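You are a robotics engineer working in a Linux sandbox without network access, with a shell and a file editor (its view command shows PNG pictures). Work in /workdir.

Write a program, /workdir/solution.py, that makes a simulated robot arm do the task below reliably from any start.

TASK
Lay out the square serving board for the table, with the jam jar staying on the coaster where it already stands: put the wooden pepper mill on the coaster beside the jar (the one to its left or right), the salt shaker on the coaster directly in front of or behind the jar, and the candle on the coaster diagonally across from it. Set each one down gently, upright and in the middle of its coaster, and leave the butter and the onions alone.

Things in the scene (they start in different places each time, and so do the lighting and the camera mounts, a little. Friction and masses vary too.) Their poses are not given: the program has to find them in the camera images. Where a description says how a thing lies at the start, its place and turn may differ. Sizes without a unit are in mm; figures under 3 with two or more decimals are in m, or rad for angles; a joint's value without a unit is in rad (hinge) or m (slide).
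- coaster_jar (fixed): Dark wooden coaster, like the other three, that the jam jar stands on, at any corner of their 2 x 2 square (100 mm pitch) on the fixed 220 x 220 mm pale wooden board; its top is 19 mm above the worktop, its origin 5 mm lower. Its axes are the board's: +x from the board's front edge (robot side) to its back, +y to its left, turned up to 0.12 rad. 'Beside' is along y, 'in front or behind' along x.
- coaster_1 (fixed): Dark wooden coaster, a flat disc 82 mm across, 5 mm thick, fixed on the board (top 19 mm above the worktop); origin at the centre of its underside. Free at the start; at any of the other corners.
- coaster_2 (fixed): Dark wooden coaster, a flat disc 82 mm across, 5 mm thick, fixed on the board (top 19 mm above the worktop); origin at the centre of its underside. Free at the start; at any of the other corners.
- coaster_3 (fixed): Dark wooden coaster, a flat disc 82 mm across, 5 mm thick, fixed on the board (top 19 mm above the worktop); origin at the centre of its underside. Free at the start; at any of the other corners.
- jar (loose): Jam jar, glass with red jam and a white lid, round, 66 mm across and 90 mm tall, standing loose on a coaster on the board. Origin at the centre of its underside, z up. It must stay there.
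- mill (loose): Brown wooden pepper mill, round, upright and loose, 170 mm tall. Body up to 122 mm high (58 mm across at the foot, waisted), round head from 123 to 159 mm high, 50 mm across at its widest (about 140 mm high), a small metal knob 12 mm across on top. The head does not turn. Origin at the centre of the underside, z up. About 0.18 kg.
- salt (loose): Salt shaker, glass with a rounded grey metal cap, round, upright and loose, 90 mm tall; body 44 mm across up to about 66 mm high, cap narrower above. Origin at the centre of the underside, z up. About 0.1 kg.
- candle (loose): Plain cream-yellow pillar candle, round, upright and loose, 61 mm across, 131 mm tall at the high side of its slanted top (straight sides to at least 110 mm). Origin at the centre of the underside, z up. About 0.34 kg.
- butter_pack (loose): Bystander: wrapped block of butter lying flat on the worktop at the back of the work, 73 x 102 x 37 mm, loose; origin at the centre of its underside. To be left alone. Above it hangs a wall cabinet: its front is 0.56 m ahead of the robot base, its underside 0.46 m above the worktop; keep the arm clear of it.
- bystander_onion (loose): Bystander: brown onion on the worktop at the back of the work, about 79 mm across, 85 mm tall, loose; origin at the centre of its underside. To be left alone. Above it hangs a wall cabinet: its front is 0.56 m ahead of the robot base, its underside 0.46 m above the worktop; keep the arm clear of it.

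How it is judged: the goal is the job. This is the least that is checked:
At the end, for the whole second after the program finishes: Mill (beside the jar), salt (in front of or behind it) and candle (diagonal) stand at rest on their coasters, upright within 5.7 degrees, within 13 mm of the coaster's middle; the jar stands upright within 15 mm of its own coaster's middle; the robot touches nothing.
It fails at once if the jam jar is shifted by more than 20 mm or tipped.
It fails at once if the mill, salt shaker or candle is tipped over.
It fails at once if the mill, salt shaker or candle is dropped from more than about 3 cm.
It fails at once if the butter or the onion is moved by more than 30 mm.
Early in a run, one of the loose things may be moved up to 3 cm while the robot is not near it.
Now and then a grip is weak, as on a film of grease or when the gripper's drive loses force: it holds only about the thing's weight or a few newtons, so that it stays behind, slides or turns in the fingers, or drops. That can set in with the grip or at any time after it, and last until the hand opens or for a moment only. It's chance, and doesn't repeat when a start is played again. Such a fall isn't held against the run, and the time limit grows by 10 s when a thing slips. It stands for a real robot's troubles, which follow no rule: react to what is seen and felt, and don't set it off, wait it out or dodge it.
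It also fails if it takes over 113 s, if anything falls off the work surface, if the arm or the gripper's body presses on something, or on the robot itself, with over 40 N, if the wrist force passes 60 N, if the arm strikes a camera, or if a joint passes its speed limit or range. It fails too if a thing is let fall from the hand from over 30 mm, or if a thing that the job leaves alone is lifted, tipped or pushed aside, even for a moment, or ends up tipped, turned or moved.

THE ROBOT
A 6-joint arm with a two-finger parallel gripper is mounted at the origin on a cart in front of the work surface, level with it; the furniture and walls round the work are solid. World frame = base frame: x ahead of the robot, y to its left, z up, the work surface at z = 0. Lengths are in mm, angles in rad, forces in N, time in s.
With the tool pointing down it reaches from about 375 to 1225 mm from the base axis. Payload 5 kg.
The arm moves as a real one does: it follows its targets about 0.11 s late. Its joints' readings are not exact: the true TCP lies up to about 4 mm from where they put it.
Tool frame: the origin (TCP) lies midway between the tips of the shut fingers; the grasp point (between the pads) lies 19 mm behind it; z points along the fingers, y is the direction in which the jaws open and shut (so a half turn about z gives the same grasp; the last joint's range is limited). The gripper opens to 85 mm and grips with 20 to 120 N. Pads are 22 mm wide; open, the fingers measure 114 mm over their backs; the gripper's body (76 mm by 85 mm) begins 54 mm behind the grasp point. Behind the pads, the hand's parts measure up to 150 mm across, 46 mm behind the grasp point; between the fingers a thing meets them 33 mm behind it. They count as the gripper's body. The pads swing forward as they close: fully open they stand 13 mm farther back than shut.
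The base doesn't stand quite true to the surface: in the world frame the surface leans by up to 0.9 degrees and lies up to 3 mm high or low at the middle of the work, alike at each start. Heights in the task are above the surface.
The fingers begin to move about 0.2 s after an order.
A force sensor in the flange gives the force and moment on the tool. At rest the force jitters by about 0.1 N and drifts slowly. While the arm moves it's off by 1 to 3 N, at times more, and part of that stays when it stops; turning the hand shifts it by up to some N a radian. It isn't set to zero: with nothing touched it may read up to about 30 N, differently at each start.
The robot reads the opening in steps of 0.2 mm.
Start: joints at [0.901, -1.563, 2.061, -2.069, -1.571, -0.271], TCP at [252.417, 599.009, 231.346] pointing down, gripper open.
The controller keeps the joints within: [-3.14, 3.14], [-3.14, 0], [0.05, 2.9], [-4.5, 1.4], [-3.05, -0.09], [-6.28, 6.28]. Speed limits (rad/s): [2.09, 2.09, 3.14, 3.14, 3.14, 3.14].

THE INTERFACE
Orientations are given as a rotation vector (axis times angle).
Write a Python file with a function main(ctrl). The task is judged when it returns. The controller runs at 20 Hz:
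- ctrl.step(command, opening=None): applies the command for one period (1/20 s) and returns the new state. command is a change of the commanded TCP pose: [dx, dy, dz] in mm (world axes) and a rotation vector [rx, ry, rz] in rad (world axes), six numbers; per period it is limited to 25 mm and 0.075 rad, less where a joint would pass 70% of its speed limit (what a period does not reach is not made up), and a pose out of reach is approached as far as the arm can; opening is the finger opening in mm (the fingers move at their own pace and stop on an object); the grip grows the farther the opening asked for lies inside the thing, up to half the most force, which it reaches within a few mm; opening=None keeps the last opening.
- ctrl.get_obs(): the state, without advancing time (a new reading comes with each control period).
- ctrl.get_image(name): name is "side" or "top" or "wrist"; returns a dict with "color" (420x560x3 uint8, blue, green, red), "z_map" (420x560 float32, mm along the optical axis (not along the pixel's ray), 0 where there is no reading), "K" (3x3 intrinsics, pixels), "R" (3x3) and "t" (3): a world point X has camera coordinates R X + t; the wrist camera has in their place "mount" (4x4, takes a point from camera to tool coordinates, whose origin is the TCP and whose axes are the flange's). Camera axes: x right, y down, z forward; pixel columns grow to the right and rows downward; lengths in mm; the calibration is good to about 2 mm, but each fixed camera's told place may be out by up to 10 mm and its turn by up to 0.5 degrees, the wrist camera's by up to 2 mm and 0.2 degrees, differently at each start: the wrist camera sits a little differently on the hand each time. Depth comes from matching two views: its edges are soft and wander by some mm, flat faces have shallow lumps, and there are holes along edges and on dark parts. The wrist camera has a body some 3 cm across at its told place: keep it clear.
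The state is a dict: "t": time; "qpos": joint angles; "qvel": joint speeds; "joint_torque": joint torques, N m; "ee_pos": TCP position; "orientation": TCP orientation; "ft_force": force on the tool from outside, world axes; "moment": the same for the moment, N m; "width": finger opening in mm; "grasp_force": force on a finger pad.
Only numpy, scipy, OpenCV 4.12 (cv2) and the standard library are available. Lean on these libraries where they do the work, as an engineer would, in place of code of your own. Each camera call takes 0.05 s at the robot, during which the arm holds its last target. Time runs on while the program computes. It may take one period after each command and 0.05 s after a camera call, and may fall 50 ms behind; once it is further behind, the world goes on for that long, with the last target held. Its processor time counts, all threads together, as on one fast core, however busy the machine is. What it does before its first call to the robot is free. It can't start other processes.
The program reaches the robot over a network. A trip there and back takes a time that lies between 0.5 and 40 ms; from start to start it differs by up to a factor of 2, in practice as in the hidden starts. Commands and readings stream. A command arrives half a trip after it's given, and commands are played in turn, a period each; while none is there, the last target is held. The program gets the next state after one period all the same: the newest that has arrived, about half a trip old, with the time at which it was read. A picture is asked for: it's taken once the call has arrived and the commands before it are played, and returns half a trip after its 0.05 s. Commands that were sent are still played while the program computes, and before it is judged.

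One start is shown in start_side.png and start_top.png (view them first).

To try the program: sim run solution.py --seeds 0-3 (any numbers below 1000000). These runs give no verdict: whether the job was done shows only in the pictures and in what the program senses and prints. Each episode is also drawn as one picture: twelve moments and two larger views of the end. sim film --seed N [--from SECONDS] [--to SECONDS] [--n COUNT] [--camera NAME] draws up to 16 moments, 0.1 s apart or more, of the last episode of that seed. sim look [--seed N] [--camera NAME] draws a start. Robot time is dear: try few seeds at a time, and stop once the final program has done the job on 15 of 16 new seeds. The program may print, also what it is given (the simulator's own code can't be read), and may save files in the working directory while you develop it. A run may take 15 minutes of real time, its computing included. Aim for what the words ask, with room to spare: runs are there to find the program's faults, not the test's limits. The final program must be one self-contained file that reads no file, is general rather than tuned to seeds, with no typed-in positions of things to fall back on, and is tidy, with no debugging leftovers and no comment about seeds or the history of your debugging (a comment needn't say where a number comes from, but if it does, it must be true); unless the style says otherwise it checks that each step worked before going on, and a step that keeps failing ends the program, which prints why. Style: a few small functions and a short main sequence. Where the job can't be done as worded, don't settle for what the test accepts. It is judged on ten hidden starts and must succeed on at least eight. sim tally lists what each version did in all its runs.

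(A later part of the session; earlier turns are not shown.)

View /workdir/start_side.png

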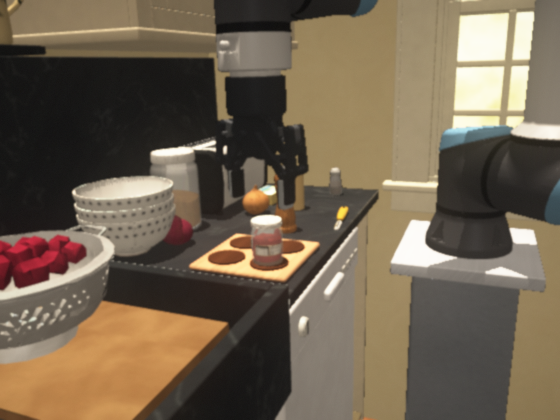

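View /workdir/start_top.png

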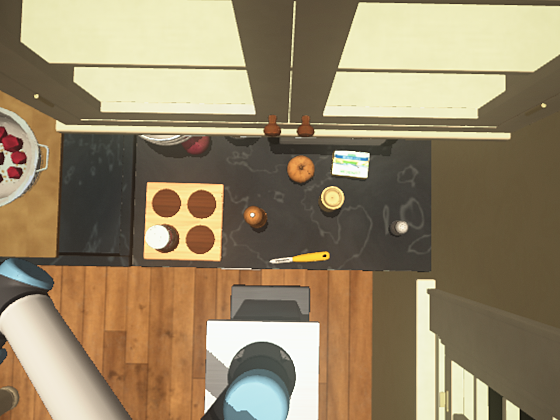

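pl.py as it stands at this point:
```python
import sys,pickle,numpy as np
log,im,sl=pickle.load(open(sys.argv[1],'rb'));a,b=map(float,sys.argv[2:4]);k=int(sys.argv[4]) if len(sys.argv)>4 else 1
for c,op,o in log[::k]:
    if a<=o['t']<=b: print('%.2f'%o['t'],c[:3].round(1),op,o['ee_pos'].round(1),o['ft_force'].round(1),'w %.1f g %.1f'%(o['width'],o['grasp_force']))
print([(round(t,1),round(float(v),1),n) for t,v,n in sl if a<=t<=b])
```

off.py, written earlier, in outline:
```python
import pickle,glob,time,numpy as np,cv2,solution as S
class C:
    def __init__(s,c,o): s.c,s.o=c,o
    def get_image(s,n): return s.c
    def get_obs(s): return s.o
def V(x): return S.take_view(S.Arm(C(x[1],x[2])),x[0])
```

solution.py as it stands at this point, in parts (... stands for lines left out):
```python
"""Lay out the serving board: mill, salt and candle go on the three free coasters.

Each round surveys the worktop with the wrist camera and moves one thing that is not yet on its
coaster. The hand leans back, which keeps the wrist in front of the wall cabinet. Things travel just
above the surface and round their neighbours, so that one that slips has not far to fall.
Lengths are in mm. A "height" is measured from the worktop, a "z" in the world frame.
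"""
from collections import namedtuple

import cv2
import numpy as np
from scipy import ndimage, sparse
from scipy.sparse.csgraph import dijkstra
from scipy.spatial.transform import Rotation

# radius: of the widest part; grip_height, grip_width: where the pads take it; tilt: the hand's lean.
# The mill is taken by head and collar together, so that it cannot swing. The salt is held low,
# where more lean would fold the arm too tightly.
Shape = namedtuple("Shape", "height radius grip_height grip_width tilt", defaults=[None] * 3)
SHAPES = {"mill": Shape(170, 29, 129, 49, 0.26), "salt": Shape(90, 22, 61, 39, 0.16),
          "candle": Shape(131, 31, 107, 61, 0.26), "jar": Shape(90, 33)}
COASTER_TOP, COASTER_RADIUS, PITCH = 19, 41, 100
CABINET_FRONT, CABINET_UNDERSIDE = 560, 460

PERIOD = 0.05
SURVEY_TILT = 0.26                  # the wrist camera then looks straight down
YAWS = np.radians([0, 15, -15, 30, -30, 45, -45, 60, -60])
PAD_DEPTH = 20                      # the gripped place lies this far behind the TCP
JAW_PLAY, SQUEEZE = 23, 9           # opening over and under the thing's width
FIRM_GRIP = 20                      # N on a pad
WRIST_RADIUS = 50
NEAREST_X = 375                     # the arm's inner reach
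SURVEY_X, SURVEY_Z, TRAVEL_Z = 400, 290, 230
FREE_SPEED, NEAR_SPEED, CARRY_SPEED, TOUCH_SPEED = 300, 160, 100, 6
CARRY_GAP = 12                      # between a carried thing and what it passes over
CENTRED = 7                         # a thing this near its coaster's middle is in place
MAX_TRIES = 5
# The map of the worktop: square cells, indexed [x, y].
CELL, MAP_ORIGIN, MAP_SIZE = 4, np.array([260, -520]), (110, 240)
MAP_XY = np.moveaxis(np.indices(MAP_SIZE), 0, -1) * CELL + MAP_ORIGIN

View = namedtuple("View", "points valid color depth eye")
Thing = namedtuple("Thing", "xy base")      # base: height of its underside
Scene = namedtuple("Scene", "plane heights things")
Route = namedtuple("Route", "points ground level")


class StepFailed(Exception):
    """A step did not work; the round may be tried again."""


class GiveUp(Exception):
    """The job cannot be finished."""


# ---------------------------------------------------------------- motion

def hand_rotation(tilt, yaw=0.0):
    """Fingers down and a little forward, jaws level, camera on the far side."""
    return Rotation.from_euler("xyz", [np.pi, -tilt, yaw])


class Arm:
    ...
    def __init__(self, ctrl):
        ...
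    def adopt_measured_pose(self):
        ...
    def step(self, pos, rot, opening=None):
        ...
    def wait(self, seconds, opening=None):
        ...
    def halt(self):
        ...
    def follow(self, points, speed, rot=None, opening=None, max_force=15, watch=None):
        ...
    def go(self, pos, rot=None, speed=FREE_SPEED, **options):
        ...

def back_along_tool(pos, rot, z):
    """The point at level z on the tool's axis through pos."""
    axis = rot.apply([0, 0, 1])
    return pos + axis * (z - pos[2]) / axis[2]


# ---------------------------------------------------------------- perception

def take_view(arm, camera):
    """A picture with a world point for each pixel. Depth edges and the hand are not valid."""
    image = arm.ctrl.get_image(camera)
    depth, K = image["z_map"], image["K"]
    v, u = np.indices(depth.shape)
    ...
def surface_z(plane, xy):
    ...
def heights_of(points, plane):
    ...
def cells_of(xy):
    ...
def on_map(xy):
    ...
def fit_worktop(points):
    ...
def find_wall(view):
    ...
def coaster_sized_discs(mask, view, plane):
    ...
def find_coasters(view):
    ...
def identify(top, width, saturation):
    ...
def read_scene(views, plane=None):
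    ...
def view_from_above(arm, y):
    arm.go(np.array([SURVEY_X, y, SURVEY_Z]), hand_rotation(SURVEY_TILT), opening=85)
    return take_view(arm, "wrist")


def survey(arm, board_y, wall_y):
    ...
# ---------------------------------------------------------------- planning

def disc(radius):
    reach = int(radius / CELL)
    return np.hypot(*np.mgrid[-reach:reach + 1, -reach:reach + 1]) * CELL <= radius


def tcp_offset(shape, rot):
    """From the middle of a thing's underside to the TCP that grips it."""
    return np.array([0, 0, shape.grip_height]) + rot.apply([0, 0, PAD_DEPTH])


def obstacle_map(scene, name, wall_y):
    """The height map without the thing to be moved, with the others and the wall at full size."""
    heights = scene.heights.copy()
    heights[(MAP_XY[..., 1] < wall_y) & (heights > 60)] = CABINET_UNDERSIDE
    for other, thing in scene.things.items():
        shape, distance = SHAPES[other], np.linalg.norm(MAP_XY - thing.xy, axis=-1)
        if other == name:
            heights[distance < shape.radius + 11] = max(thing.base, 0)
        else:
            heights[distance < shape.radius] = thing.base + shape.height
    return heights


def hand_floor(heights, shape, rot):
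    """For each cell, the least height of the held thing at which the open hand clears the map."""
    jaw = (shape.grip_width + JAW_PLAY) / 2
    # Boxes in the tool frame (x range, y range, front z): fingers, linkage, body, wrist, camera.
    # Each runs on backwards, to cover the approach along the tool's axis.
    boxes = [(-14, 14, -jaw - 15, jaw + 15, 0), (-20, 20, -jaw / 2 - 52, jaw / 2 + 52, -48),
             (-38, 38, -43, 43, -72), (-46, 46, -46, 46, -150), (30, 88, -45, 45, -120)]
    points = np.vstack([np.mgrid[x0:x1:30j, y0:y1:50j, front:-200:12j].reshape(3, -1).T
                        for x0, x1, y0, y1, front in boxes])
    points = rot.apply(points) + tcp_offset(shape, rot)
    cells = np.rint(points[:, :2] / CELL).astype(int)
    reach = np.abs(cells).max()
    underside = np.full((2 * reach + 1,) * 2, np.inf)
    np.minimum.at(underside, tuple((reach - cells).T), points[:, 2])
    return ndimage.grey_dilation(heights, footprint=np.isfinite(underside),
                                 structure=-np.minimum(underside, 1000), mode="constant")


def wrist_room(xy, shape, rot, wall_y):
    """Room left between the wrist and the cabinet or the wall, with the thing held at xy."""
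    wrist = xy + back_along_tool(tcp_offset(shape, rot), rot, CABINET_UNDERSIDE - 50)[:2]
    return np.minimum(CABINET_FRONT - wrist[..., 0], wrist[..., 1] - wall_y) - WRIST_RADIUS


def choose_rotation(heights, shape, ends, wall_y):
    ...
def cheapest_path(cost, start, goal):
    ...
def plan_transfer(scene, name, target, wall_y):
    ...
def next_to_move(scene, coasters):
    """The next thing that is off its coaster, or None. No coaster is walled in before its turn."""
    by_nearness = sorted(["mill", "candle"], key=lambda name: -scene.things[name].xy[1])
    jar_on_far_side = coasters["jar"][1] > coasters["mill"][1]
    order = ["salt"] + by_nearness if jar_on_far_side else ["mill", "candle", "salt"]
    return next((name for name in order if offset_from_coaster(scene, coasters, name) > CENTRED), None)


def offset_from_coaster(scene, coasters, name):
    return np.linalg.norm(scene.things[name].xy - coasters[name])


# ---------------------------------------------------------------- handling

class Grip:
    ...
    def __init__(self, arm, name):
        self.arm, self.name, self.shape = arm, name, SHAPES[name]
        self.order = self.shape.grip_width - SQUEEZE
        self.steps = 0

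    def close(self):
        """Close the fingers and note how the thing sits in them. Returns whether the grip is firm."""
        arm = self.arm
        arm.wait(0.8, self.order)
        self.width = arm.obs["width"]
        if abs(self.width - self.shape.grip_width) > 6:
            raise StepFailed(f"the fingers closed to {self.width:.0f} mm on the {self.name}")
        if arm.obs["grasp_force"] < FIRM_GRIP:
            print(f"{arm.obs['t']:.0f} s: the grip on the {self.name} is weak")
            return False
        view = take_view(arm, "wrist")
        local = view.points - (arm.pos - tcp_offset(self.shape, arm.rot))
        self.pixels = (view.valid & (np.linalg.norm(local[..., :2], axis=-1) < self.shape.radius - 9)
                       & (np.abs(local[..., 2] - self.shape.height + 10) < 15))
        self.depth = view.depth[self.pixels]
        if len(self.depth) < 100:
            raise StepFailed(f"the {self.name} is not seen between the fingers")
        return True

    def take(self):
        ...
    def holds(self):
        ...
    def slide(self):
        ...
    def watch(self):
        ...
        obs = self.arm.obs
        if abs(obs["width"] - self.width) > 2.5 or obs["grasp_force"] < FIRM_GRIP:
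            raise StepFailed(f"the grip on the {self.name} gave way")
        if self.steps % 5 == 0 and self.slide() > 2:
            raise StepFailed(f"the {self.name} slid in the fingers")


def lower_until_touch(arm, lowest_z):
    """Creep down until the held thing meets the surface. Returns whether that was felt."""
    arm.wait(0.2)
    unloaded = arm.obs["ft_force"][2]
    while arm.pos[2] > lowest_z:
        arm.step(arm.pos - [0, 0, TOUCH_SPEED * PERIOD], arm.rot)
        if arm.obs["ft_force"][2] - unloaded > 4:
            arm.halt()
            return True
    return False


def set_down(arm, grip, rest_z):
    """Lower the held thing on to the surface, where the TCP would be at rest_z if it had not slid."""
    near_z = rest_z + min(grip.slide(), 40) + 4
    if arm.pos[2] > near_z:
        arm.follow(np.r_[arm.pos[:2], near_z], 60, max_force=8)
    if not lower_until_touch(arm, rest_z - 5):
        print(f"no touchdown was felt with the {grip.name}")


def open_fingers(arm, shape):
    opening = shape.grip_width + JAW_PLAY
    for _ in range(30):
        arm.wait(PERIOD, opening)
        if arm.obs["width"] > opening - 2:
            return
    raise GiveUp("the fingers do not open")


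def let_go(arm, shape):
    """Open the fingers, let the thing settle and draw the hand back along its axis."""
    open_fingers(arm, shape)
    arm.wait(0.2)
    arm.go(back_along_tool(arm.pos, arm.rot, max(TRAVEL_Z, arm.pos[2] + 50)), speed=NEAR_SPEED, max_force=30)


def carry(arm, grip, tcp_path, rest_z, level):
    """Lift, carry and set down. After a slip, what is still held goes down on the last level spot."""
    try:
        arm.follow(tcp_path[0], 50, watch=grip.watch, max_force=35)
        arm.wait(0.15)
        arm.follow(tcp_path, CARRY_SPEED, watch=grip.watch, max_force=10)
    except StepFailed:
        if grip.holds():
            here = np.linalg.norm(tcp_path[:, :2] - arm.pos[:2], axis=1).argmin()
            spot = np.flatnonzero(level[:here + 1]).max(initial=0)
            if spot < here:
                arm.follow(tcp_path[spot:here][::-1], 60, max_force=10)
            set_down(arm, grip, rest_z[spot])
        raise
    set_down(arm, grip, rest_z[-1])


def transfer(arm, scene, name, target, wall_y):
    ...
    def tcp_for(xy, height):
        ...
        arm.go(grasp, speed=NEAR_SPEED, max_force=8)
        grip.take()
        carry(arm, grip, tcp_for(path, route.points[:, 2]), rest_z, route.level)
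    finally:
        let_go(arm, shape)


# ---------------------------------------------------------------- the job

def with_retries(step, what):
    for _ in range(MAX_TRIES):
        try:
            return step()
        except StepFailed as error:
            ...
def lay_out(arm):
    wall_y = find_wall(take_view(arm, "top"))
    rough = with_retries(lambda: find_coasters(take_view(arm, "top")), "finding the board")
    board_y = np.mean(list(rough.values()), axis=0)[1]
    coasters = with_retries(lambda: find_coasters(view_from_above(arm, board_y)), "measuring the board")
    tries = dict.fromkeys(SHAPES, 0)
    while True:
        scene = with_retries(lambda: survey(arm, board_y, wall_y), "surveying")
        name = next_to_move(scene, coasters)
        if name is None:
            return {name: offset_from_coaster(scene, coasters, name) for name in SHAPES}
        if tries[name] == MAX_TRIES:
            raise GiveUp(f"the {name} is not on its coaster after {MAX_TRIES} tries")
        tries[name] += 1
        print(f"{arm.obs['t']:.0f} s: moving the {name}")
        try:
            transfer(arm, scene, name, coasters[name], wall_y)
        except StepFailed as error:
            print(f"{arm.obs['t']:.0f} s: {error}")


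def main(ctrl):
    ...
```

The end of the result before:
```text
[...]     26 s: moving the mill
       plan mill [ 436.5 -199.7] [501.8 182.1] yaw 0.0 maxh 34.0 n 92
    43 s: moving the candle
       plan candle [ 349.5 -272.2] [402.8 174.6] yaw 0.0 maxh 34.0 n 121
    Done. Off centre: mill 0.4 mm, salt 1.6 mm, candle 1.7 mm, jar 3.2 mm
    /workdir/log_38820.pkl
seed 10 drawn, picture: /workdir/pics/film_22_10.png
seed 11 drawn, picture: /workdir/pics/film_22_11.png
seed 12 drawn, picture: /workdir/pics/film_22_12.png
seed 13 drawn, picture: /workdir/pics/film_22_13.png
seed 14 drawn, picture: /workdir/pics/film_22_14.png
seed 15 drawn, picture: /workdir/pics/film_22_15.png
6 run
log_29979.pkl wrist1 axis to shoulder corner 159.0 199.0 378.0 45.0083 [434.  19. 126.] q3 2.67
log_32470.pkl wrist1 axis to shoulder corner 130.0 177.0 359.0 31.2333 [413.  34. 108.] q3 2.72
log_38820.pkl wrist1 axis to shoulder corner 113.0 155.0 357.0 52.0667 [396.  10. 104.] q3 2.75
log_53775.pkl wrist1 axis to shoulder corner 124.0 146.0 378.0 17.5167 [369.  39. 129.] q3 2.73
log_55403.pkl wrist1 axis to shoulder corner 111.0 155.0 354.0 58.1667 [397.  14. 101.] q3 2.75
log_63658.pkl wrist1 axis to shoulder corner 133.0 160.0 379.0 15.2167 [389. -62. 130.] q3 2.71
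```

```bash
cd /workdir; python3 pl.py log_29979.pkl 9 12.5 1; python3 pl.py log_55403.pkl 9.5 12 2;  python3 -c "
from off import *
log,im,sl=pickle.load(open('log_29979.pkl','rb'))
F=np.array([o['ft_force'] for _,_,o in log]);d=np.linalg.norm(F-F[0],axis=1);print([(round(log[i][2]['t'],2),round(d[i])) for i in np.flatnonzero(d>14)])
wall=S.find_wall(V(im[0]));co=S.find_coasters(V(im[2]));sc=S.read_scene([V(x) for x in im[3:6]]);rot,r=S.plan_transfer(sc,'salt',co['salt'],wall);a=draw(sc,r);print(r.points[:,2].round())
log,im,sl=pickle.load(open('log_63658.pkl','rb'))
wall=S.find_wall(V(im[0]));co=S.find_coasters(V(im[2]));w=[x for x in im if 20<x[2]['t']<27.5];sc=S.read_scene([V(x) for x in w]);print(wall,sc.things,co)
H=S.obstacle_map(sc,'candle',wall);sh=S.SHAPES['candle']
for yaw in S.YAWS:
  rot=S.hand_rotation(sh.tilt,yaw);fl=S.hand_floor(H,sh,rot)
  print(round(yaw,2),[(np.linalg.norm(S.MAP_XY[fl>e.base-5]-e.xy,axis=1).min().round(),S.wrist_room(e.xy,sh,rot,wall).round()) for e in (sc.things['candle'],S.Thing(co['candle'],19))])
cv2.imwrite('m.png',np.vstack([a,draw(S.Scene(0,H,0),S.Route([],[],[]))]))
"
```

View /workdir/m.png

```text
9.02 [0. 0. 0.] 30 [ 408.9 -200.9   40. ] [-1.5 29.9  8.2] w 50.2 g 0.0
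9.07 [0. 0. 0.] 30 [ 408.9 -200.9   40. ] [-1.7 29.7  8.1] w 42.6 g 0.0
9.12 [0. 0. 0.] 30 [ 408.9 -201.    40.1] [-6.4 37.2 39.3] w 35.5 g 50.3
9.17 [0. 0. 0.] 30 [ 409.2 -201.3   40.4] [-4.1 32.9 20.9] w 34.9 g 58.7
9.22 [0. 0. 0.] 30 [ 409.2 -201.3   40.4] [-4.  32.5 20.8] w 34.9 g 58.6
9.27 [0. 0. 0.] 30 [ 409.2 -201.3   40.4] [-4.  32.4 20.6] w 34.9 g 58.6
9.32 [0. 0. 0.] 30 [ 409.3 -201.5   40.6] [-3.9 30.1 20.4] w 34.9 g 57.2
9.37 [0. 0. 0.] 30 [ 409.3 -201.5   40.6] [-3.7 30.  16.1] w 36.0 g 27.2
9.42 [0. 0. 0.] 30 [ 409.2 -201.4   40.5] [-2.9 29.5 15.1] w 36.4 g 22.6
9.47 [0. 0. 0.] 30 [ 409.2 -201.4   40.4] [-2.8 29.4 14.8] w 36.6 g 21.0
9.52 [0. 0. 0.] 30 [ 409.2 -201.4   40.4] [-2.8 29.4 15. ] w 36.6 g 20.9
9.62 [0.  0.  0.1] None [ 409.2 -201.4   40.4] [-2.8 29.4 15.1] w 36.6 g 20.8
9.68 [0.  0.  0.4] None [ 409.1 -201.4   40.4] [-2.5 29.1 13.8] w 36.6 g 20.7
9.72 [0.  0.  0.9] None [ 409.1 -201.3   40.5] [-2.  28.9 11.5] w 36.6 g 20.1
9.78 [0.  0.  1.4] None [ 409.  -201.2   40.9] [-2.  29.1 11.1] w 36.6 g 18.2
9.82 [ 0.2 -0.3 -1.9] None [ 409.  -201.2   41.6] [-2.3 29.8 11.2] w 36.6 g 14.5
9.88 [0. 0. 0.] None [ 409.3 -201.5   42. ] [-4.7 34.6 24.5] w 34.4 g 58.5
9.93 [0. 0. 0.] None [ 409.5 -201.7   41.9] [-6.5 36.3 35.3] w 34.4 g 60.0
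9.97 [0. 0. 0.] None [ 409.7 -201.9   41.8] [-7.  36.8 37.5] w 34.4 g 60.4
10.03 [0. 0. 0.] None [ 409.8 -202.    41.8] [-7.4 36.8 38. ] w 34.4 g 60.4
10.07 [0. 0. 0.] None [ 409.8 -202.    41.8] [-7.4 37.1 38.3] w 34.4 g 60.5
10.18 [0. 0. 0.] None [ 409.8 -202.1   41.8] [-7.6 37.2 38.2] w 34.4 g 60.5
10.23 [0. 0. 0.] None [ 409.8 -202.1   41.8] [-7.4 37.3 38.4] w 34.4 g 60.5
10.28 [0. 0. 0.] None [ 409.8 -202.1   41.8] [-7.6 37.2 38.5] w 34.4 g 60.5
10.33 [0. 0. 0.] None [ 409.8 -202.1   41.8] [-7.7 37.3 38.2] w 34.4 g 60.5
10.38 [ 0.   0.  -0.3] None [ 409.8 -202.1   41.8] [-7.6 37.2 38.7] w 34.4 g 60.6
10.43 [ 0.   0.  -0.3] None [ 409.9 -202.1   41.8] [-8.9 38.8 43.7] w 34.4 g 61.4
10.48 [ 0.9 -0.9  1.5] None [ 410.  -202.2   41.7] [-9.4 38.6 47.8] w 34.4 g 62.0
10.53 [0. 0. 0.] None [ 410.2 -202.3   41.9] [-6.2 34.7 29.1] w 34.4 g 58.9
10.58 [0. 0. 0.] None [ 410.2 -202.4   42. ] [-4.4 32.6 19.7] w 34.4 g 58.6
10.63 [0. 0. 0.] None [ 410.1 -202.4   42.1] [-3.7 31.6 16.9] w 34.4 g 58.7
10.68 [0. 0. 0.] None [ 410.1 -202.4   42.1] [-3.8 31.4 16.6] w 34.4 g 58.7
10.73 [0. 0. 0.] None [ 410.1 -202.4   42.1] [-3.7 31.3 16.3] w 34.4 g 58.8
10.78 [0. 0. 0.] 62 [ 410.1 -202.4   42.1] [-3.6 31.2 16.4] w 34.4 g 58.8
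10.83 [0. 0. 0.] 62 [ 410.1 -202.4   42.1] [-3.6 31.3 16.2] w 34.4 g 58.8
10.88 [0. 0. 0.] 62 [ 410.1 -202.4   42.1] [-3.7 31.4 16.3] w 34.4 g 58.8
10.93 [0. 0. 0.] 62 [ 410.1 -202.4   42.1] [-3.6 31.4 16.3] w 34.4 g 58.8
10.98 [0. 0. 0.] 62 [ 410.  -202.2   41.9] [-1.5 30.5  7.9] w 39.1 g 0.0
11.03 [0. 0. 0.] 62 [ 409.9 -202.1   41.8] [-1.8 30.3  8. ] w 46.4 g 0.0
11.08 [0. 0. 0.] 62 [ 409.9 -202.1   41.8] [-1.8 30.6  8. ] w 53.7 g 0.0
11.13 [0. 0. 0.] 62 [ 409.9 -202.1   41.8] [-1.7 30.2  8. ] w 60.8 g 0.0
11.18 [0. 0. 0.] None [ 409.9 -202.1   41.8] [-1.8 30.2  7.7] w 61.9 g 0.0
11.23 [0. 0. 0.] None [ 409.9 -202.1   41.8] [-1.6 30.3  7.8] w 61.9 g 0.0
11.28 [0. 0. 0.] None [ 409.9 -202.1   41.8] [-1.6 30.4  7.9] w 61.9 g 0.0
11.33 [0. 0. 0.] None [ 409.9 -202.1   41.8] [-1.7 30.5  7.8] w 61.9 g 0.0
11.38 [-0.   0.   0.3] None [ 409.9 -202.1   41.8] [-1.6 30.4  7.7] w 61.9 g 0.0
11.43 [-0.2  0.   1.3] None [ 409.8 -202.1   41.9] [-1.5 30.1  7.6] w 61.9 g 0.0
11.48 [-0.5  0.   2.9] None [ 409.7 -202.1   42.3] [-1.9 30.5  7.3] w 61.9 g 0.0
11.53 [-0.8  0.   4.9] None [ 409.5 -202.    43.7] [-1.5 30.3  6.9] w 61.9 g 0.0
11.58 [-1.1  0.   6.6] None [ 409.  -202.    46.5] [-1.2 30.7  6.6] w 61.9 g 0.0
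11.63 [-1.2  0.   7.6] None [ 408.2 -202.    50.9] [-1.7 29.8  6. ] w 61.9 g 0.0
11.68 [-1.3  0.   7.8] None [ 407.3 -202.    56.8] [-1.8 29.1  6.8] w 61.9 g 0.0
11.73 [-1.3  0.   7.8] None [ 406.2 -202.1   63.8] [-1.4 31.2  6.6] w 61.9 g 0.0
11.78 [-1.3  0.   7.8] None [ 405.1 -202.1   71.4] [-2.2 30.9  8. ] w 61.9 g 0.0
11.83 [-1.3  0.   7.8] None [ 403.9 -202.2   79.1] [-1.4 30.4  6.8] w 61.9 g 0.0
11.88 [-1.3  0.   7.8] None [ 402.7 -202.2   86.9] [-1.2 29.5  6.9] w 61.9 g 0.0
11.93 [-1.3  0.   7.8] None [ 401.4 -202.2   94.8] [-0.4 30.3  7.6] w 61.9 g 0.0
11.98 [-1.3  0.   7.8] None [ 400.2 -202.2  102.6] [-1.3 29.6  6.6] w 61.9 g 0.0
12.03 [-1.3  0.   7.8] None [ 398.9 -202.2  110.5] [-0.9 30.4  5.9] w 61.9 g 0.0
12.08 [-1.3  0.   7.8] None [ 397.6 -202.2  118.3] [-1.5 29.8  7.3] w 61.9 g 0.0
12.13 [-1.3  0.   7.8] None [ 396.4 -202.2  126.2] [-1.4 30.3  7.9] w 61.9 g 0.0
12.18 [-1.3  0.   7.8] None [ 395.1 -202.2  134. ] [-0.6 30.5  8.4] w 61.9 g 0.0
12.23 [-1.3  0.   7.8] None [ 393.8 -202.2  141.9] [-1.7 30.7  8. ] w 61.9 g 0.0
12.28 [-1.3  0.   7.8] None [ 392.6 -202.2  149.7] [-1.7 30.2  8.4] w 61.9 g 0.0
12.33 [-1.3  0.   7.8] None [ 391.3 -202.2  157.5] [-1.7 30.5  7.7] w 61.9 g 0.0
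12.38 [-1.3  0.   7.8] None [ 390.  -202.2  165.4] [-1.7 30.   7.6] w 61.9 g 0.0
12.43 [-1.3  0.   7.8] None [ 388.8 -202.2  173.2] [-2.3 31.5  7.5] w 61.9 g 0.0
12.48 [-1.3  0.   7.8] None [ 387.5 -202.2  181.1] [-0.8 30.8  7.7] w 61.9 g 0.0
[(10.1, 1.6, 4984)]
9.53 [0. 0. 0.] 40 [452.  -69.5 108.3] [ 4.3 22.7 17.5] w 46.4 g 60.5
9.68 [0.  0.  0.1] None [452.  -69.5 108.3] [ 4.5 22.6 17.5] w 46.4 g 60.5
9.78 [0.  0.  0.8] None [451.9 -69.5 108.3] [ 4.8 21.5 12.9] w 46.4 g 60.8
9.88 [0.  0.  1.8] None [451.6 -69.2 109.1] [ 4.6 22.7 10.1] w 46.4 g 61.1
10.04 [0. 0. 2.] None [451.6 -69.2 112.4] [ 5.  23.   9.3] w 46.4 g 61.1
10.14 [0.  0.  1.3] None [451.6 -69.2 115.6] [ 5.2 22.4 10.4] w 46.4 g 61.1
10.30 [0.  0.  0.3] None [451.7 -69.3 119.5] [ 5.7 22.9 10.7] w 46.4 g 61.1
10.40 [0. 0. 0.] None [451.6 -69.3 120.1] [ 5.6 23.3 10.3] w 46.4 g 61.1
10.50 [0. 0. 0.] None [451.6 -69.2 120.3] [ 5.5 23.1  9.8] w 46.4 g 61.1
10.60 [0.  0.1 0.8] None [451.6 -69.2 120.4] [ 5.4 23.1  9.7] w 46.4 g 61.1
10.77 [0.2 3.  0.4] None [451.9 -67.9 121.9] [ 5.5 21.8 10.9] w 46.4 g 61.1
10.87 [-1.2  4.6  0.2] None [452.1 -64.4 122.6] [ 5.9 24.2 11.2] w 46.2 g 61.2
10.97 [-2.1  4.5  0.1] None [450.6 -56.6 123. ] [ 7.  22.8 10.5] w 46.0 g 61.3
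11.13 [0. 0. 0.] None [448.  -50.  122.9] [ 5.7 23.9 10.8] w 46.0 g 61.4
11.23 [0. 0. 0.] None [450.1 -55.3 123. ] [ 5.9 21.7 10.3] w 46.0 g 61.4
11.33 [0. 0. 0.] None [450.4 -56.4 122.9] [ 5.3 22.6 10.5] w 46.0 g 61.4
11.50 [ 0.   0.  -0.3] None [450.4 -56.5 122.8] [ 5.2 22.7 10.6] w 46.0 g 61.4
11.60 [ 0.   0.  -1.2] None [450.5 -56.6 122.3] [ 5.5 22.9 10.8] w 46.0 g 61.4
11.70 [ 0.   0.  -1.2] None [450.5 -56.6 120.6] [ 5.6 22.6 10.6] w 46.0 g 61.4
11.80 [ 0.   0.  -0.3] None [450.4 -56.5 118.3] [ 5.6 22.9 10.2] w 46.0 g 61.4
11.90 [0. 0. 0.] None [450.4 -56.5 117. ] [ 5.1 22.8 10.6] w 46.0 g 61.4
12.00 [0. 0. 0.] None [450.4 -56.5 116.8] [ 5.5 22.7 10.8] w 46.0 g 61.4
[(9.9, 0.6, 10923), (10.2, 0.6, 10923), (10.7, 0.6, 10923), (11.0, 4.8, 10923), (11.3, 4.8, 10923)]
[(9.12, 33), (9.88, 18), (9.93, 29), (9.97, 31), (10.03, 32), (10.07, 32), (10.18, 32), (10.23, 32), (10.28, 32), (10.33, 32), (10.38, 32), (10.43, 38), (10.48, 42), (10.53, 22), (21.38, 31), (21.43, 14), (21.48, 14), (22.57, 31), (22.62, 15), (22.68, 15), (22.73, 15), (22.77, 15), (22.82, 15), (22.88, 15), (22.93, 15), (22.98, 15), (23.08, 15), (58.21, 23)]
[13. 13. 14. 14. 15. 15. 15. 15. 15. 15. 15. 16. 16. 16. 16. 16. 16. 16.
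 16. 16. 16. 16. 16. 16. 16. 16. 16. 17. 17. 17. 17. 22. 27. 35. 44. 52.
 55. 58. 58. 58. 58. 58. 58. 57. 56. 53. 50. 43. 37. 31. 27. 24. 24. 24.
 23. 21. 20. 18. 17. 16. 16. 16. 18. 20. 23. 26. 28. 29. 30. 31. 32. 33.
 34. 34. 34. 34. 34. 34. 34. 34. 34. 34. 34. 34. 34. 34. 34. 34. 34. 34.
 34. 34. 34. 34. 34. 34. 34. 34. 34. 34. 34. 34. 34. 34. 34. 34. 34. 34.
 34. 34. 34.]
-449.83416552025636 {'jar': Thing(xy=array([405.12536256, 177.84320502]), base=np.float64(21.286754575671296)), 'mill': Thing(xy=array([409.83561244, 277.18295783]), base=np.float64(19.55970420038463)), 'candle': Thing(xy=array([ 469.38452107, -104.09846017]), base=np.float64(-0.10735069058401336)), 'salt': Thing(xy=array([ 487.16698134, -185.41014055]), base=np.float64(-0.5859387350862448))} {'mill': array([409.30065918, 276.95648193]), 'salt': array([500.60922241, 169.75738525]), 'candle': array([508.6706543 , 268.97689819]), 'jar': array([401.16149902, 177.75352478])}
0.0 [(np.float64(4.0), np.float64(121.0)), (np.float64(17.0), np.float64(82.0))]
0.26 [(np.float64(4.0), np.float64(118.0)), (np.float64(9.0), np.float64(79.0))]
-0.26 [(np.float64(5.0), np.float64(118.0)), (np.float64(13.0), np.float64(79.0))]
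0.52 [(np.float64(8.0), np.float64(110.0)), (np.float64(1.0), np.float64(71.0))]
-0.52 [(np.float64(16.0), np.float64(110.0)), (np.float64(5.0), np.float64(71.0))]
0.79 [(np.float64(17.0), np.float64(98.0)), (np.float64(1.0), np.float64(58.0))]
-0.79 [(np.float64(30.0), np.float64(98.0)), (np.float64(1.0), np.float64(58.0))]
1.05 [(np.float64(31.0), np.float64(81.0)), (np.float64(1.0), np.float64(42.0))]
-1.05 [(np.float64(39.0), np.float64(81.0)), (np.float64(1.0), np.float64(42.0))]
```

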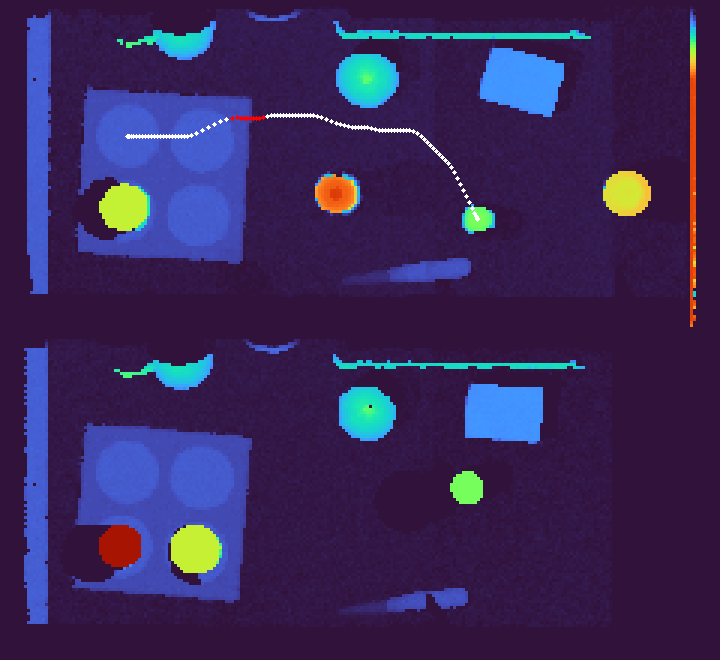

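```bash
cd /workdir; python3 - <<'E'
s=open('solution.py').read()
def sub(a,b,new):
    global s
    i=s.index(a);j=s.index(b,i) if b else len(s);s=s[:i]+new+s[j:]
def rep(a,b):
    global s
    assert a in s,a
    s=s.replace(a,b)
rep('''Lengths are in mm. A "height" is measured from the worktop, a "z" in the world frame.
''','''Lengths are in mm. A "height" is measured from the worktop, a "z" in the world frame.
A pose is [x, y, z, tilt, yaw]: the TCP, the hand's lean and its turn about the vertical.
''')
rep('Shape(90, 22, 61, 39, 0.16)','Shape(90, 22, 67, 38, 0.16)')
rep('YAWS = np.radians([0, 15, -15, 30, -30, 45, -45, 60, -60])','YAWS = np.radians(np.arange(-90, 91, 15))')
rep('Route = namedtuple("Route", "points ground level")','Route = namedtuple("Route", "xy height yaw ground level")   # of a carried thing\'s underside')
sub('def hand_rotation','# ---------------------------------------------------------------- perception','''def hand_rotation(tilt, yaw):
    """Fingers down and a little forward, jaws level, camera on the far side."""
    return Rotation.from_euler("xyz", [np.pi, -tilt, yaw])


def back_along_tool(pose, z):
    """The pose drawn back along the tool's axis to level z."""
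    axis = hand_rotation(*pose[3:]).apply([0, 0, 1])
    return pose + np.r_[axis, 0, 0] * (z - pose[2]) / axis[2]


def raised(pose, dz):
    return pose + [0, 0, dz, 0, 0]


class Arm:
    """Keeps the commanded pose and moves it smoothly."""

    def __init__(self, ctrl):
        self.ctrl = ctrl
        self.obs = ctrl.get_obs()
        self.adopt_measured_pose()

    def adopt_measured_pose(self):
        self.rot = Rotation.from_rotvec(self.obs["orientation"])
        _, pitch, yaw = self.rot.as_euler("xyz")
        self.pose = np.r_[self.obs["ee_pos"], -pitch, yaw]

    def step(self, pose, opening=None):
        rot = hand_rotation(*pose[3:])
        self.obs = self.ctrl.step(np.r_[(pose - self.pose)[:3], (rot * self.rot.inv()).as_rotvec()], opening)
        self.pose, self.rot = pose, rot

    def wait(self, seconds, opening=None):
        for _ in range(round(seconds / PERIOD)):
            self.step(self.pose, opening)

    def halt(self):
        """Take back the motion that the lagging arm has not made yet, but never downwards."""
        lag = np.clip(self.obs["ee_pos"] - self.pose[:3], [-12, -12, 0], 12)
        self.step(self.pose + np.r_[lag, 0, 0])
        self.wait(0.25)

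    def follow(self, poses, speed, opening=None, max_force=15, watch=None):
        """Run through the poses. Halts and fails on an unexpected force, or if watch() fails."""
        poses, start_force = np.vstack([self.pose, poses]), self.obs["ft_force"]
        legs = np.diff(poses, axis=0) * [1, 1, 1, 250, 250]    # a radian counts as 250 mm
        along = np.r_[0, np.cumsum(np.linalg.norm(legs, axis=1))]
        rates = np.convolve(np.ones(int(along[-1] / speed / PERIOD) + 1), np.hanning(9)[1:-1])
        try:
            for distance in np.cumsum(rates) / rates.sum() * along[-1]:
                self.step(np.array([np.interp(distance, along, axis) for axis in poses.T]), opening)
                if np.linalg.norm(self.obs["ft_force"] - start_force) > max_force:
                    raise StepFailed("unexpected contact")
                if watch:
                    watch()
        except StepFailed:
            self.halt()
            raise

    def go(self, pose, speed=FREE_SPEED, **options):
        """Move the empty hand in a straight line, come to rest and check the arrival."""
        for _ in range(3):
            self.follow(pose, speed, **options)
            self.wait(0.2)
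            if np.linalg.norm(self.obs["ee_pos"] - pose[:3]) < 1.5:
                return
            self.wait(0.2)
            self.adopt_measured_pose()
        raise StepFailed(f"the hand did not reach {np.round(pose[:3])}")


''')
rep("arm.go(np.array([SURVEY_X, y, SURVEY_Z]), hand_rotation(SURVEY_TILT), opening=85)","arm.go(np.array([SURVEY_X, y, SURVEY_Z, SURVEY_TILT, 0]), opening=85)")
sub('def tcp_offset','def obstacle_map','''def grip_pose(shape, yaw):
    """The pose that grips a thing whose underside is at the origin."""
    tcp = hand_rotation(shape.tilt, yaw).apply([0, 0, PAD_DEPTH]) + [0, 0, shape.grip_height]
    return np.r_[tcp, shape.tilt, yaw]


''')
rep("def hand_floor(heights, shape, rot):","def hand_floor(heights, shape, yaw):")
rep("    points = rot.apply(points) + tcp_offset(shape, rot)","    points = hand_rotation(shape.tilt, yaw).apply(points) + grip_pose(shape, yaw)[:3]")
sub('def wrist_room','def offset_from_coaster','''def wrist_room(xy, shape, yaw, wall_y):
    """Room left between the wrist and the cabinet or the wall, with the thing held at xy."""
    wrist = xy + back_along_tool(grip_pose(shape, yaw), CABINET_UNDERSIDE - WRIST_RADIUS)[:2]
    return np.minimum(CABINET_FRONT - wrist[..., 0], wrist[..., 1] - wall_y) - WRIST_RADIUS


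def choose_yaw(floor_at, shape, place, wall_y):
    """The least turn that gives the hand ample room at the place; failing that, the one with most."""
    rooms = {}
    for yaw in sorted(YAWS, key=abs):
        blocked = MAP_XY[floor_at(yaw) > place.base - 5]
        rooms[yaw] = min(np.linalg.norm(blocked - place.xy, axis=1).min(initial=np.inf),
                         wrist_room(place.xy, shape, yaw, wall_y))
        if rooms[yaw] >= 16:
            break
    if max(rooms.values()) < 6:
        raise StepFailed(f"no room for the hand at {np.round(place.xy)}")
    return max(rooms, key=rooms.get)


def cheapest_path(cost, start, goal):
    """The cheapest way through cost[layer, x, y] from the first layer to the last, as indices."""
    cost = np.pad(cost, [(0, 1), (0, 2), (0, 2)], constant_values=1e6)    # so that moves do not wrap
    index = np.arange(cost.size).reshape(cost.shape)
    moves = np.array([(0, 1, 0), (0, 0, 1), (0, 1, 1), (0, 1, -1),
                      (0, 1, 2), (0, 1, -2), (0, 2, 1), (0, 2, -1), (1, 0, 0)])
    heads = np.array([np.roll(index, move, (0, 1, 2)).ravel() for move in moves])
    weights = (cost.ravel() + cost.ravel()[heads]) * np.linalg.norm(moves * [10, 1, 1], axis=1)[:, None]
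    graph = sparse.csr_matrix((weights.ravel(), (np.tile(index.ravel(), len(moves)), heads.ravel())))
    _, towards_goal = dijkstra(graph, False, index[-2][goal], return_predecessors=True)
    nodes = [index[0][start]]
    while towards_goal[nodes[-1]] >= 0:
        nodes.append(towards_goal[nodes[-1]])
    return np.unravel_index(nodes, cost.shape)


def carry_cost(contact, level, room):
    """Dear are: climbing over things, passing near them, uneven ground, and a cramped arm."""
    cost = 1 + 2 * ~level + 5 * np.maximum(20 - room, 0) + np.maximum(NEAREST_X - MAP_XY[..., 0], 0)
    for margin, weight in ((8, 0.4), (16, 0.08), (24, 0.02), (36, 0.005)):
        cost += weight * np.maximum(cv2.dilate(contact, disc(margin)) - COASTER_TOP - 6, 0)
    return cost


def plan_route(scene, name, target, wall_y):
    """A low route for the thing to the target, along which the hand turns as the two ends need."""
    shape, thing, heights = SHAPES[name], scene.things[name], obstacle_map(scene, name, wall_y)
    floor_at = cache(lambda yaw: hand_floor(heights, shape, yaw))
    first, last = (choose_yaw(floor_at, shape, end, wall_y) for end in (thing, Thing(target, COASTER_TOP)))
    yaws = YAWS[(YAWS - first) * (YAWS - last) <= 0][::1 if first < last else -1]
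    ground = cv2.dilate(heights, disc(shape.radius))
    level = ground - cv2.erode(heights, disc(shape.radius)) < 8
    contact = np.array([np.maximum(ground, floor_at(yaw)) for yaw in yaws])
    cost = [carry_cost(floor, level, wrist_room(MAP_XY, shape, yaw, wall_y))
            for yaw, floor in zip(yaws, contact)]
    layer, i, j = cheapest_path(np.array(cost), cells_of(thing.xy), cells_of(target))
    layer, i, j = (np.pad(indices, 5, mode="edge") for indices in (layer, i, j))
    path = np.c_[MAP_XY[i, j], yaws[layer]]
    path[:5, :2], path[-5:, :2] = thing.xy, target
    path = ndimage.gaussian_filter1d(path, 1.3, axis=0, mode="nearest", radius=4)
    floor = np.array([cv2.dilate(floor, disc(8)) for floor in contact])[layer, i, j]
    lift = ndimage.uniform_filter1d(ndimage.maximum_filter1d(floor, 7), 5) + CARRY_GAP
    return Route(path[:, :2], lift, path[:, 2], ground[i, j], level[i, j] & (floor < COASTER_TOP + 6))


def still_to_move(scene, coasters):
    """The things that are off their coasters, in an order that walls no coaster in."""
    by_nearness = sorted(["mill", "candle"], key=lambda name: -scene.things[name].xy[1])
    jar_on_far_side = coasters["jar"][1] > coasters["mill"][1]
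    order = ["salt"] + by_nearness if jar_on_far_side else ["mill", "candle", "salt"]
    return [name for name in order if offset_from_coaster(scene, coasters, name) > CENTRED]


def plan_next(scene, names, coasters, wall_y):
    """The first of the named things that the hand can get at, and its route."""
    for name in names:
        try:
            return name, plan_route(scene, name, coasters[name], wall_y)
        except StepFailed as error:
            print(f"cannot move the {name} now: {error}")
    raise GiveUp("no room to move anything")


''')
rep("    return np.hypot(*np.mgrid[-reach:reach + 1, -reach:reach + 1]) * CELL <= radius","    return np.uint8(np.hypot(*np.mgrid[-reach:reach + 1, -reach:reach + 1]) * CELL <= radius)")
rep("from collections import namedtuple\n","from collections import namedtuple\nfrom functools import cache\n")
rep("        self.steps = 0\n","        self.steps = 0\n        self.free_force = self.width = self.pixels = self.depth = None\n")
rep("        arm.wait(0.8, self.order)\n","""        self.free_force = arm.obs["ft_force"][2]
        for opening in np.linspace(self.shape.grip_width + 6, self.order, 12):
            arm.wait(PERIOD, opening)
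        arm.wait(0.4)
""")
rep("(arm.pos - tcp_offset(self.shape, arm.rot))","(arm.pose - grip_pose(self.shape, arm.pose[4]))[:3]")
sub('def lower_until_touch','def open_fingers','''def set_down(arm, grip, rest_z):
    """Lower the held thing until it stands. The TCP is then at rest_z, unless the thing has slid."""
    drop = arm.pose[2] - (rest_z + min(grip.slide(), 40) + 4)
    if drop > 0:
        arm.follow(raised(arm.pose, -drop), 60, max_force=8)
    arm.wait(0.2)
    touch_force = min(arm.obs["ft_force"][2] + 4, grip.free_force + 10)
    while arm.obs["ft_force"][2] < touch_force:
        if arm.pose[2] < rest_z - 5:
            print(f"no touchdown was felt with the {grip.name}")
            return
        arm.step(raised(arm.pose, -TOUCH_SPEED * PERIOD))
    arm.halt()


''')
rep("arm.go(back_along_tool(arm.pos, arm.rot, max(TRAVEL_Z, arm.pos[2] + 50)), speed=NEAR_SPEED, max_force=30)","arm.go(back_along_tool(arm.pose, max(TRAVEL_Z, arm.pose[2] + 50)), NEAR_SPEED, max_force=30)")
sub('def carry(','# ---------------------------------------------------------------- the job','''def carry(arm, grip, poses, rest_z, level):
    """Lift, carry and set down. After a slip, what is still held goes down on the last level spot."""
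    try:
        arm.follow(poses[0], 50, watch=grip.watch, max_force=35)    # lifting sheds the pads' push
        arm.wait(0.15)
        arm.follow(poses, CARRY_SPEED, watch=grip.watch, max_force=10)
    except StepFailed:
        if grip.holds():
            here = np.linalg.norm(poses - arm.pose, axis=1).argmin()
            spot = np.flatnonzero(level[:here + 1]).max(initial=0)
            if np.linalg.norm(poses[spot, :2] - arm.pose[:2]) > CELL:
                arm.follow(poses[spot:here + 1][::-1], 60, max_force=10)
            set_down(arm, grip, rest_z[spot])
        raise
    set_down(arm, grip, rest_z[-1])


def transfer(arm, scene, name, route):
    """Move one thing along its route. Ends with the hand open and clear, whether it worked or not."""
    shape, thing = SHAPES[name], scene.things[name]

    def pose_for(xy, height, yaw):
        return np.r_[xy, surface_z(scene.plane, xy) + height, 0, 0] + grip_pose(shape, yaw)

    arm.go(back_along_tool(pose_for(*thing, route.yaw[0]), TRAVEL_Z), opening=shape.grip_width + JAW_PLAY)
    seen = read_scene([take_view(arm, "wrist")], scene.plane).things.get(name)
    if seen is None or np.linalg.norm(seen.xy - thing.xy) > 10:
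        raise StepFailed(f"the {name} is no longer where it was")
    grasp = pose_for(*seen, route.yaw[0])
    path = route.xy + np.outer(np.linspace(1, 0, len(route.xy)), seen.xy - thing.xy)
    poses = np.array([pose_for(*point) for point in zip(path, route.height, route.yaw)])
    rest_z = poses[:, 2] - route.height + np.r_[seen.base, route.ground[1:-1], COASTER_TOP]
    grip = Grip(arm, name)
    try:
        arm.follow(back_along_tool(grasp, TRAVEL_Z - 10), NEAR_SPEED)
        arm.go(grasp, NEAR_SPEED, max_force=8)
        grip.take()
        carry(arm, grip, poses, rest_z, route.level)
    finally:
        let_go(arm, shape)


''')
rep('''        name = next_to_move(scene, coasters)
        if name is None:
''','''        names = still_to_move(scene, coasters)
        if not names:
''')
rep('''        if tries[name] == MAX''','''        name, route = plan_next(scene, names, coasters, wall_y)
        if tries[name] == MAX''')
rep("transfer(arm, scene, name, coasters[name], wall_y)","transfer(arm, scene, name, route)")
open('solution.py','w').write(s)
w=open('wrap.txt').read()
i=w.index('_pt=');j=w.index('def main')
w=w[:i]+'''_pt=plan_route
def plan_route(scene,name,target,wall_y):
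    r=_pt(scene,name,target,wall_y)
    print('   plan',name,scene.things[name].xy.round(1),target.round(1),'yaw',np.degrees(r.yaw[[0,-1]]).round(),'maxh',r.height.max().round(),'n',len(r.xy))
    return r
'''+w[j:]
open('wrap.txt','w').write(w)
E
cat > off4.py <<'E'
from off import *
ims=[]
for f in sorted(glob.glob('log_*.pkl')):
    log,im,sl=pickle.load(open(f,'rb'))
    wall=S.find_wall(V(im[0]));co=S.find_coasters(V(im[2]));sc=S.read_scene([V(x) for x in im[3:6]]);row=[]
    while (ns:=S.still_to_move(sc,co)):
        t=time.process_time();n,r=S.plan_next(sc,ns,co,wall);print(f,n,np.degrees(r.yaw[[0,-1]]).round(),r.height.max().round(),round(time.process_time()-t,2))
        class R: points=r.xy;level=r.level
        row.append(cv2.resize(draw(sc,R),None,fx=.8,fy=.8));H=S.obstacle_map(sc,n,wall);sc.things[n]=S.Thing(co[n],19);sc=S.Scene(sc.plane,H,sc.things);sc=S.Scene(sc.plane,S.obstacle_map(sc,None,wall),sc.things)
    ims.append(np.hstack(row))
cv2.imwrite('m.png',np.vstack(ims))
E
OMP_NUM_THREADS=1 python3 off4.py
```

View /workdir/m.png

```text
log_29979.pkl salt [0. 0.] 58.0 0.07
log_29979.pkl mill [0. 0.] 34.0 0.08
log_29979.pkl candle [-30.   0.] 34.0 0.28
log_32470.pkl mill [0. 0.] 38.0 0.08
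log_32470.pkl candle [0. 0.] 34.0 0.07
log_32470.pkl salt [ 0. 45.] 34.0 0.36
log_38820.pkl salt [0. 0.] 34.0 0.06
log_38820.pkl mill [0. 0.] 35.0 0.07
log_38820.pkl candle [0. 0.] 34.0 0.07
log_53775.pkl mill [-30.   0.] 35.0 0.25
log_53775.pkl candle [0. 0.] 35.0 0.07
log_53775.pkl salt [ 0. 30.] 35.0 0.24
log_55403.pkl mill [0. 0.] 35.0 0.07
log_55403.pkl candle [0. 0.] 34.0 0.07
log_55403.pkl salt [ 0. 45.] 34.0 0.34
log_63658.pkl mill [-30.   0.] 34.0 0.24
log_63658.pkl candle [-30.   0.] 34.0 0.25
log_63658.pkl salt [ 0. 30.] 34.0 0.51
```

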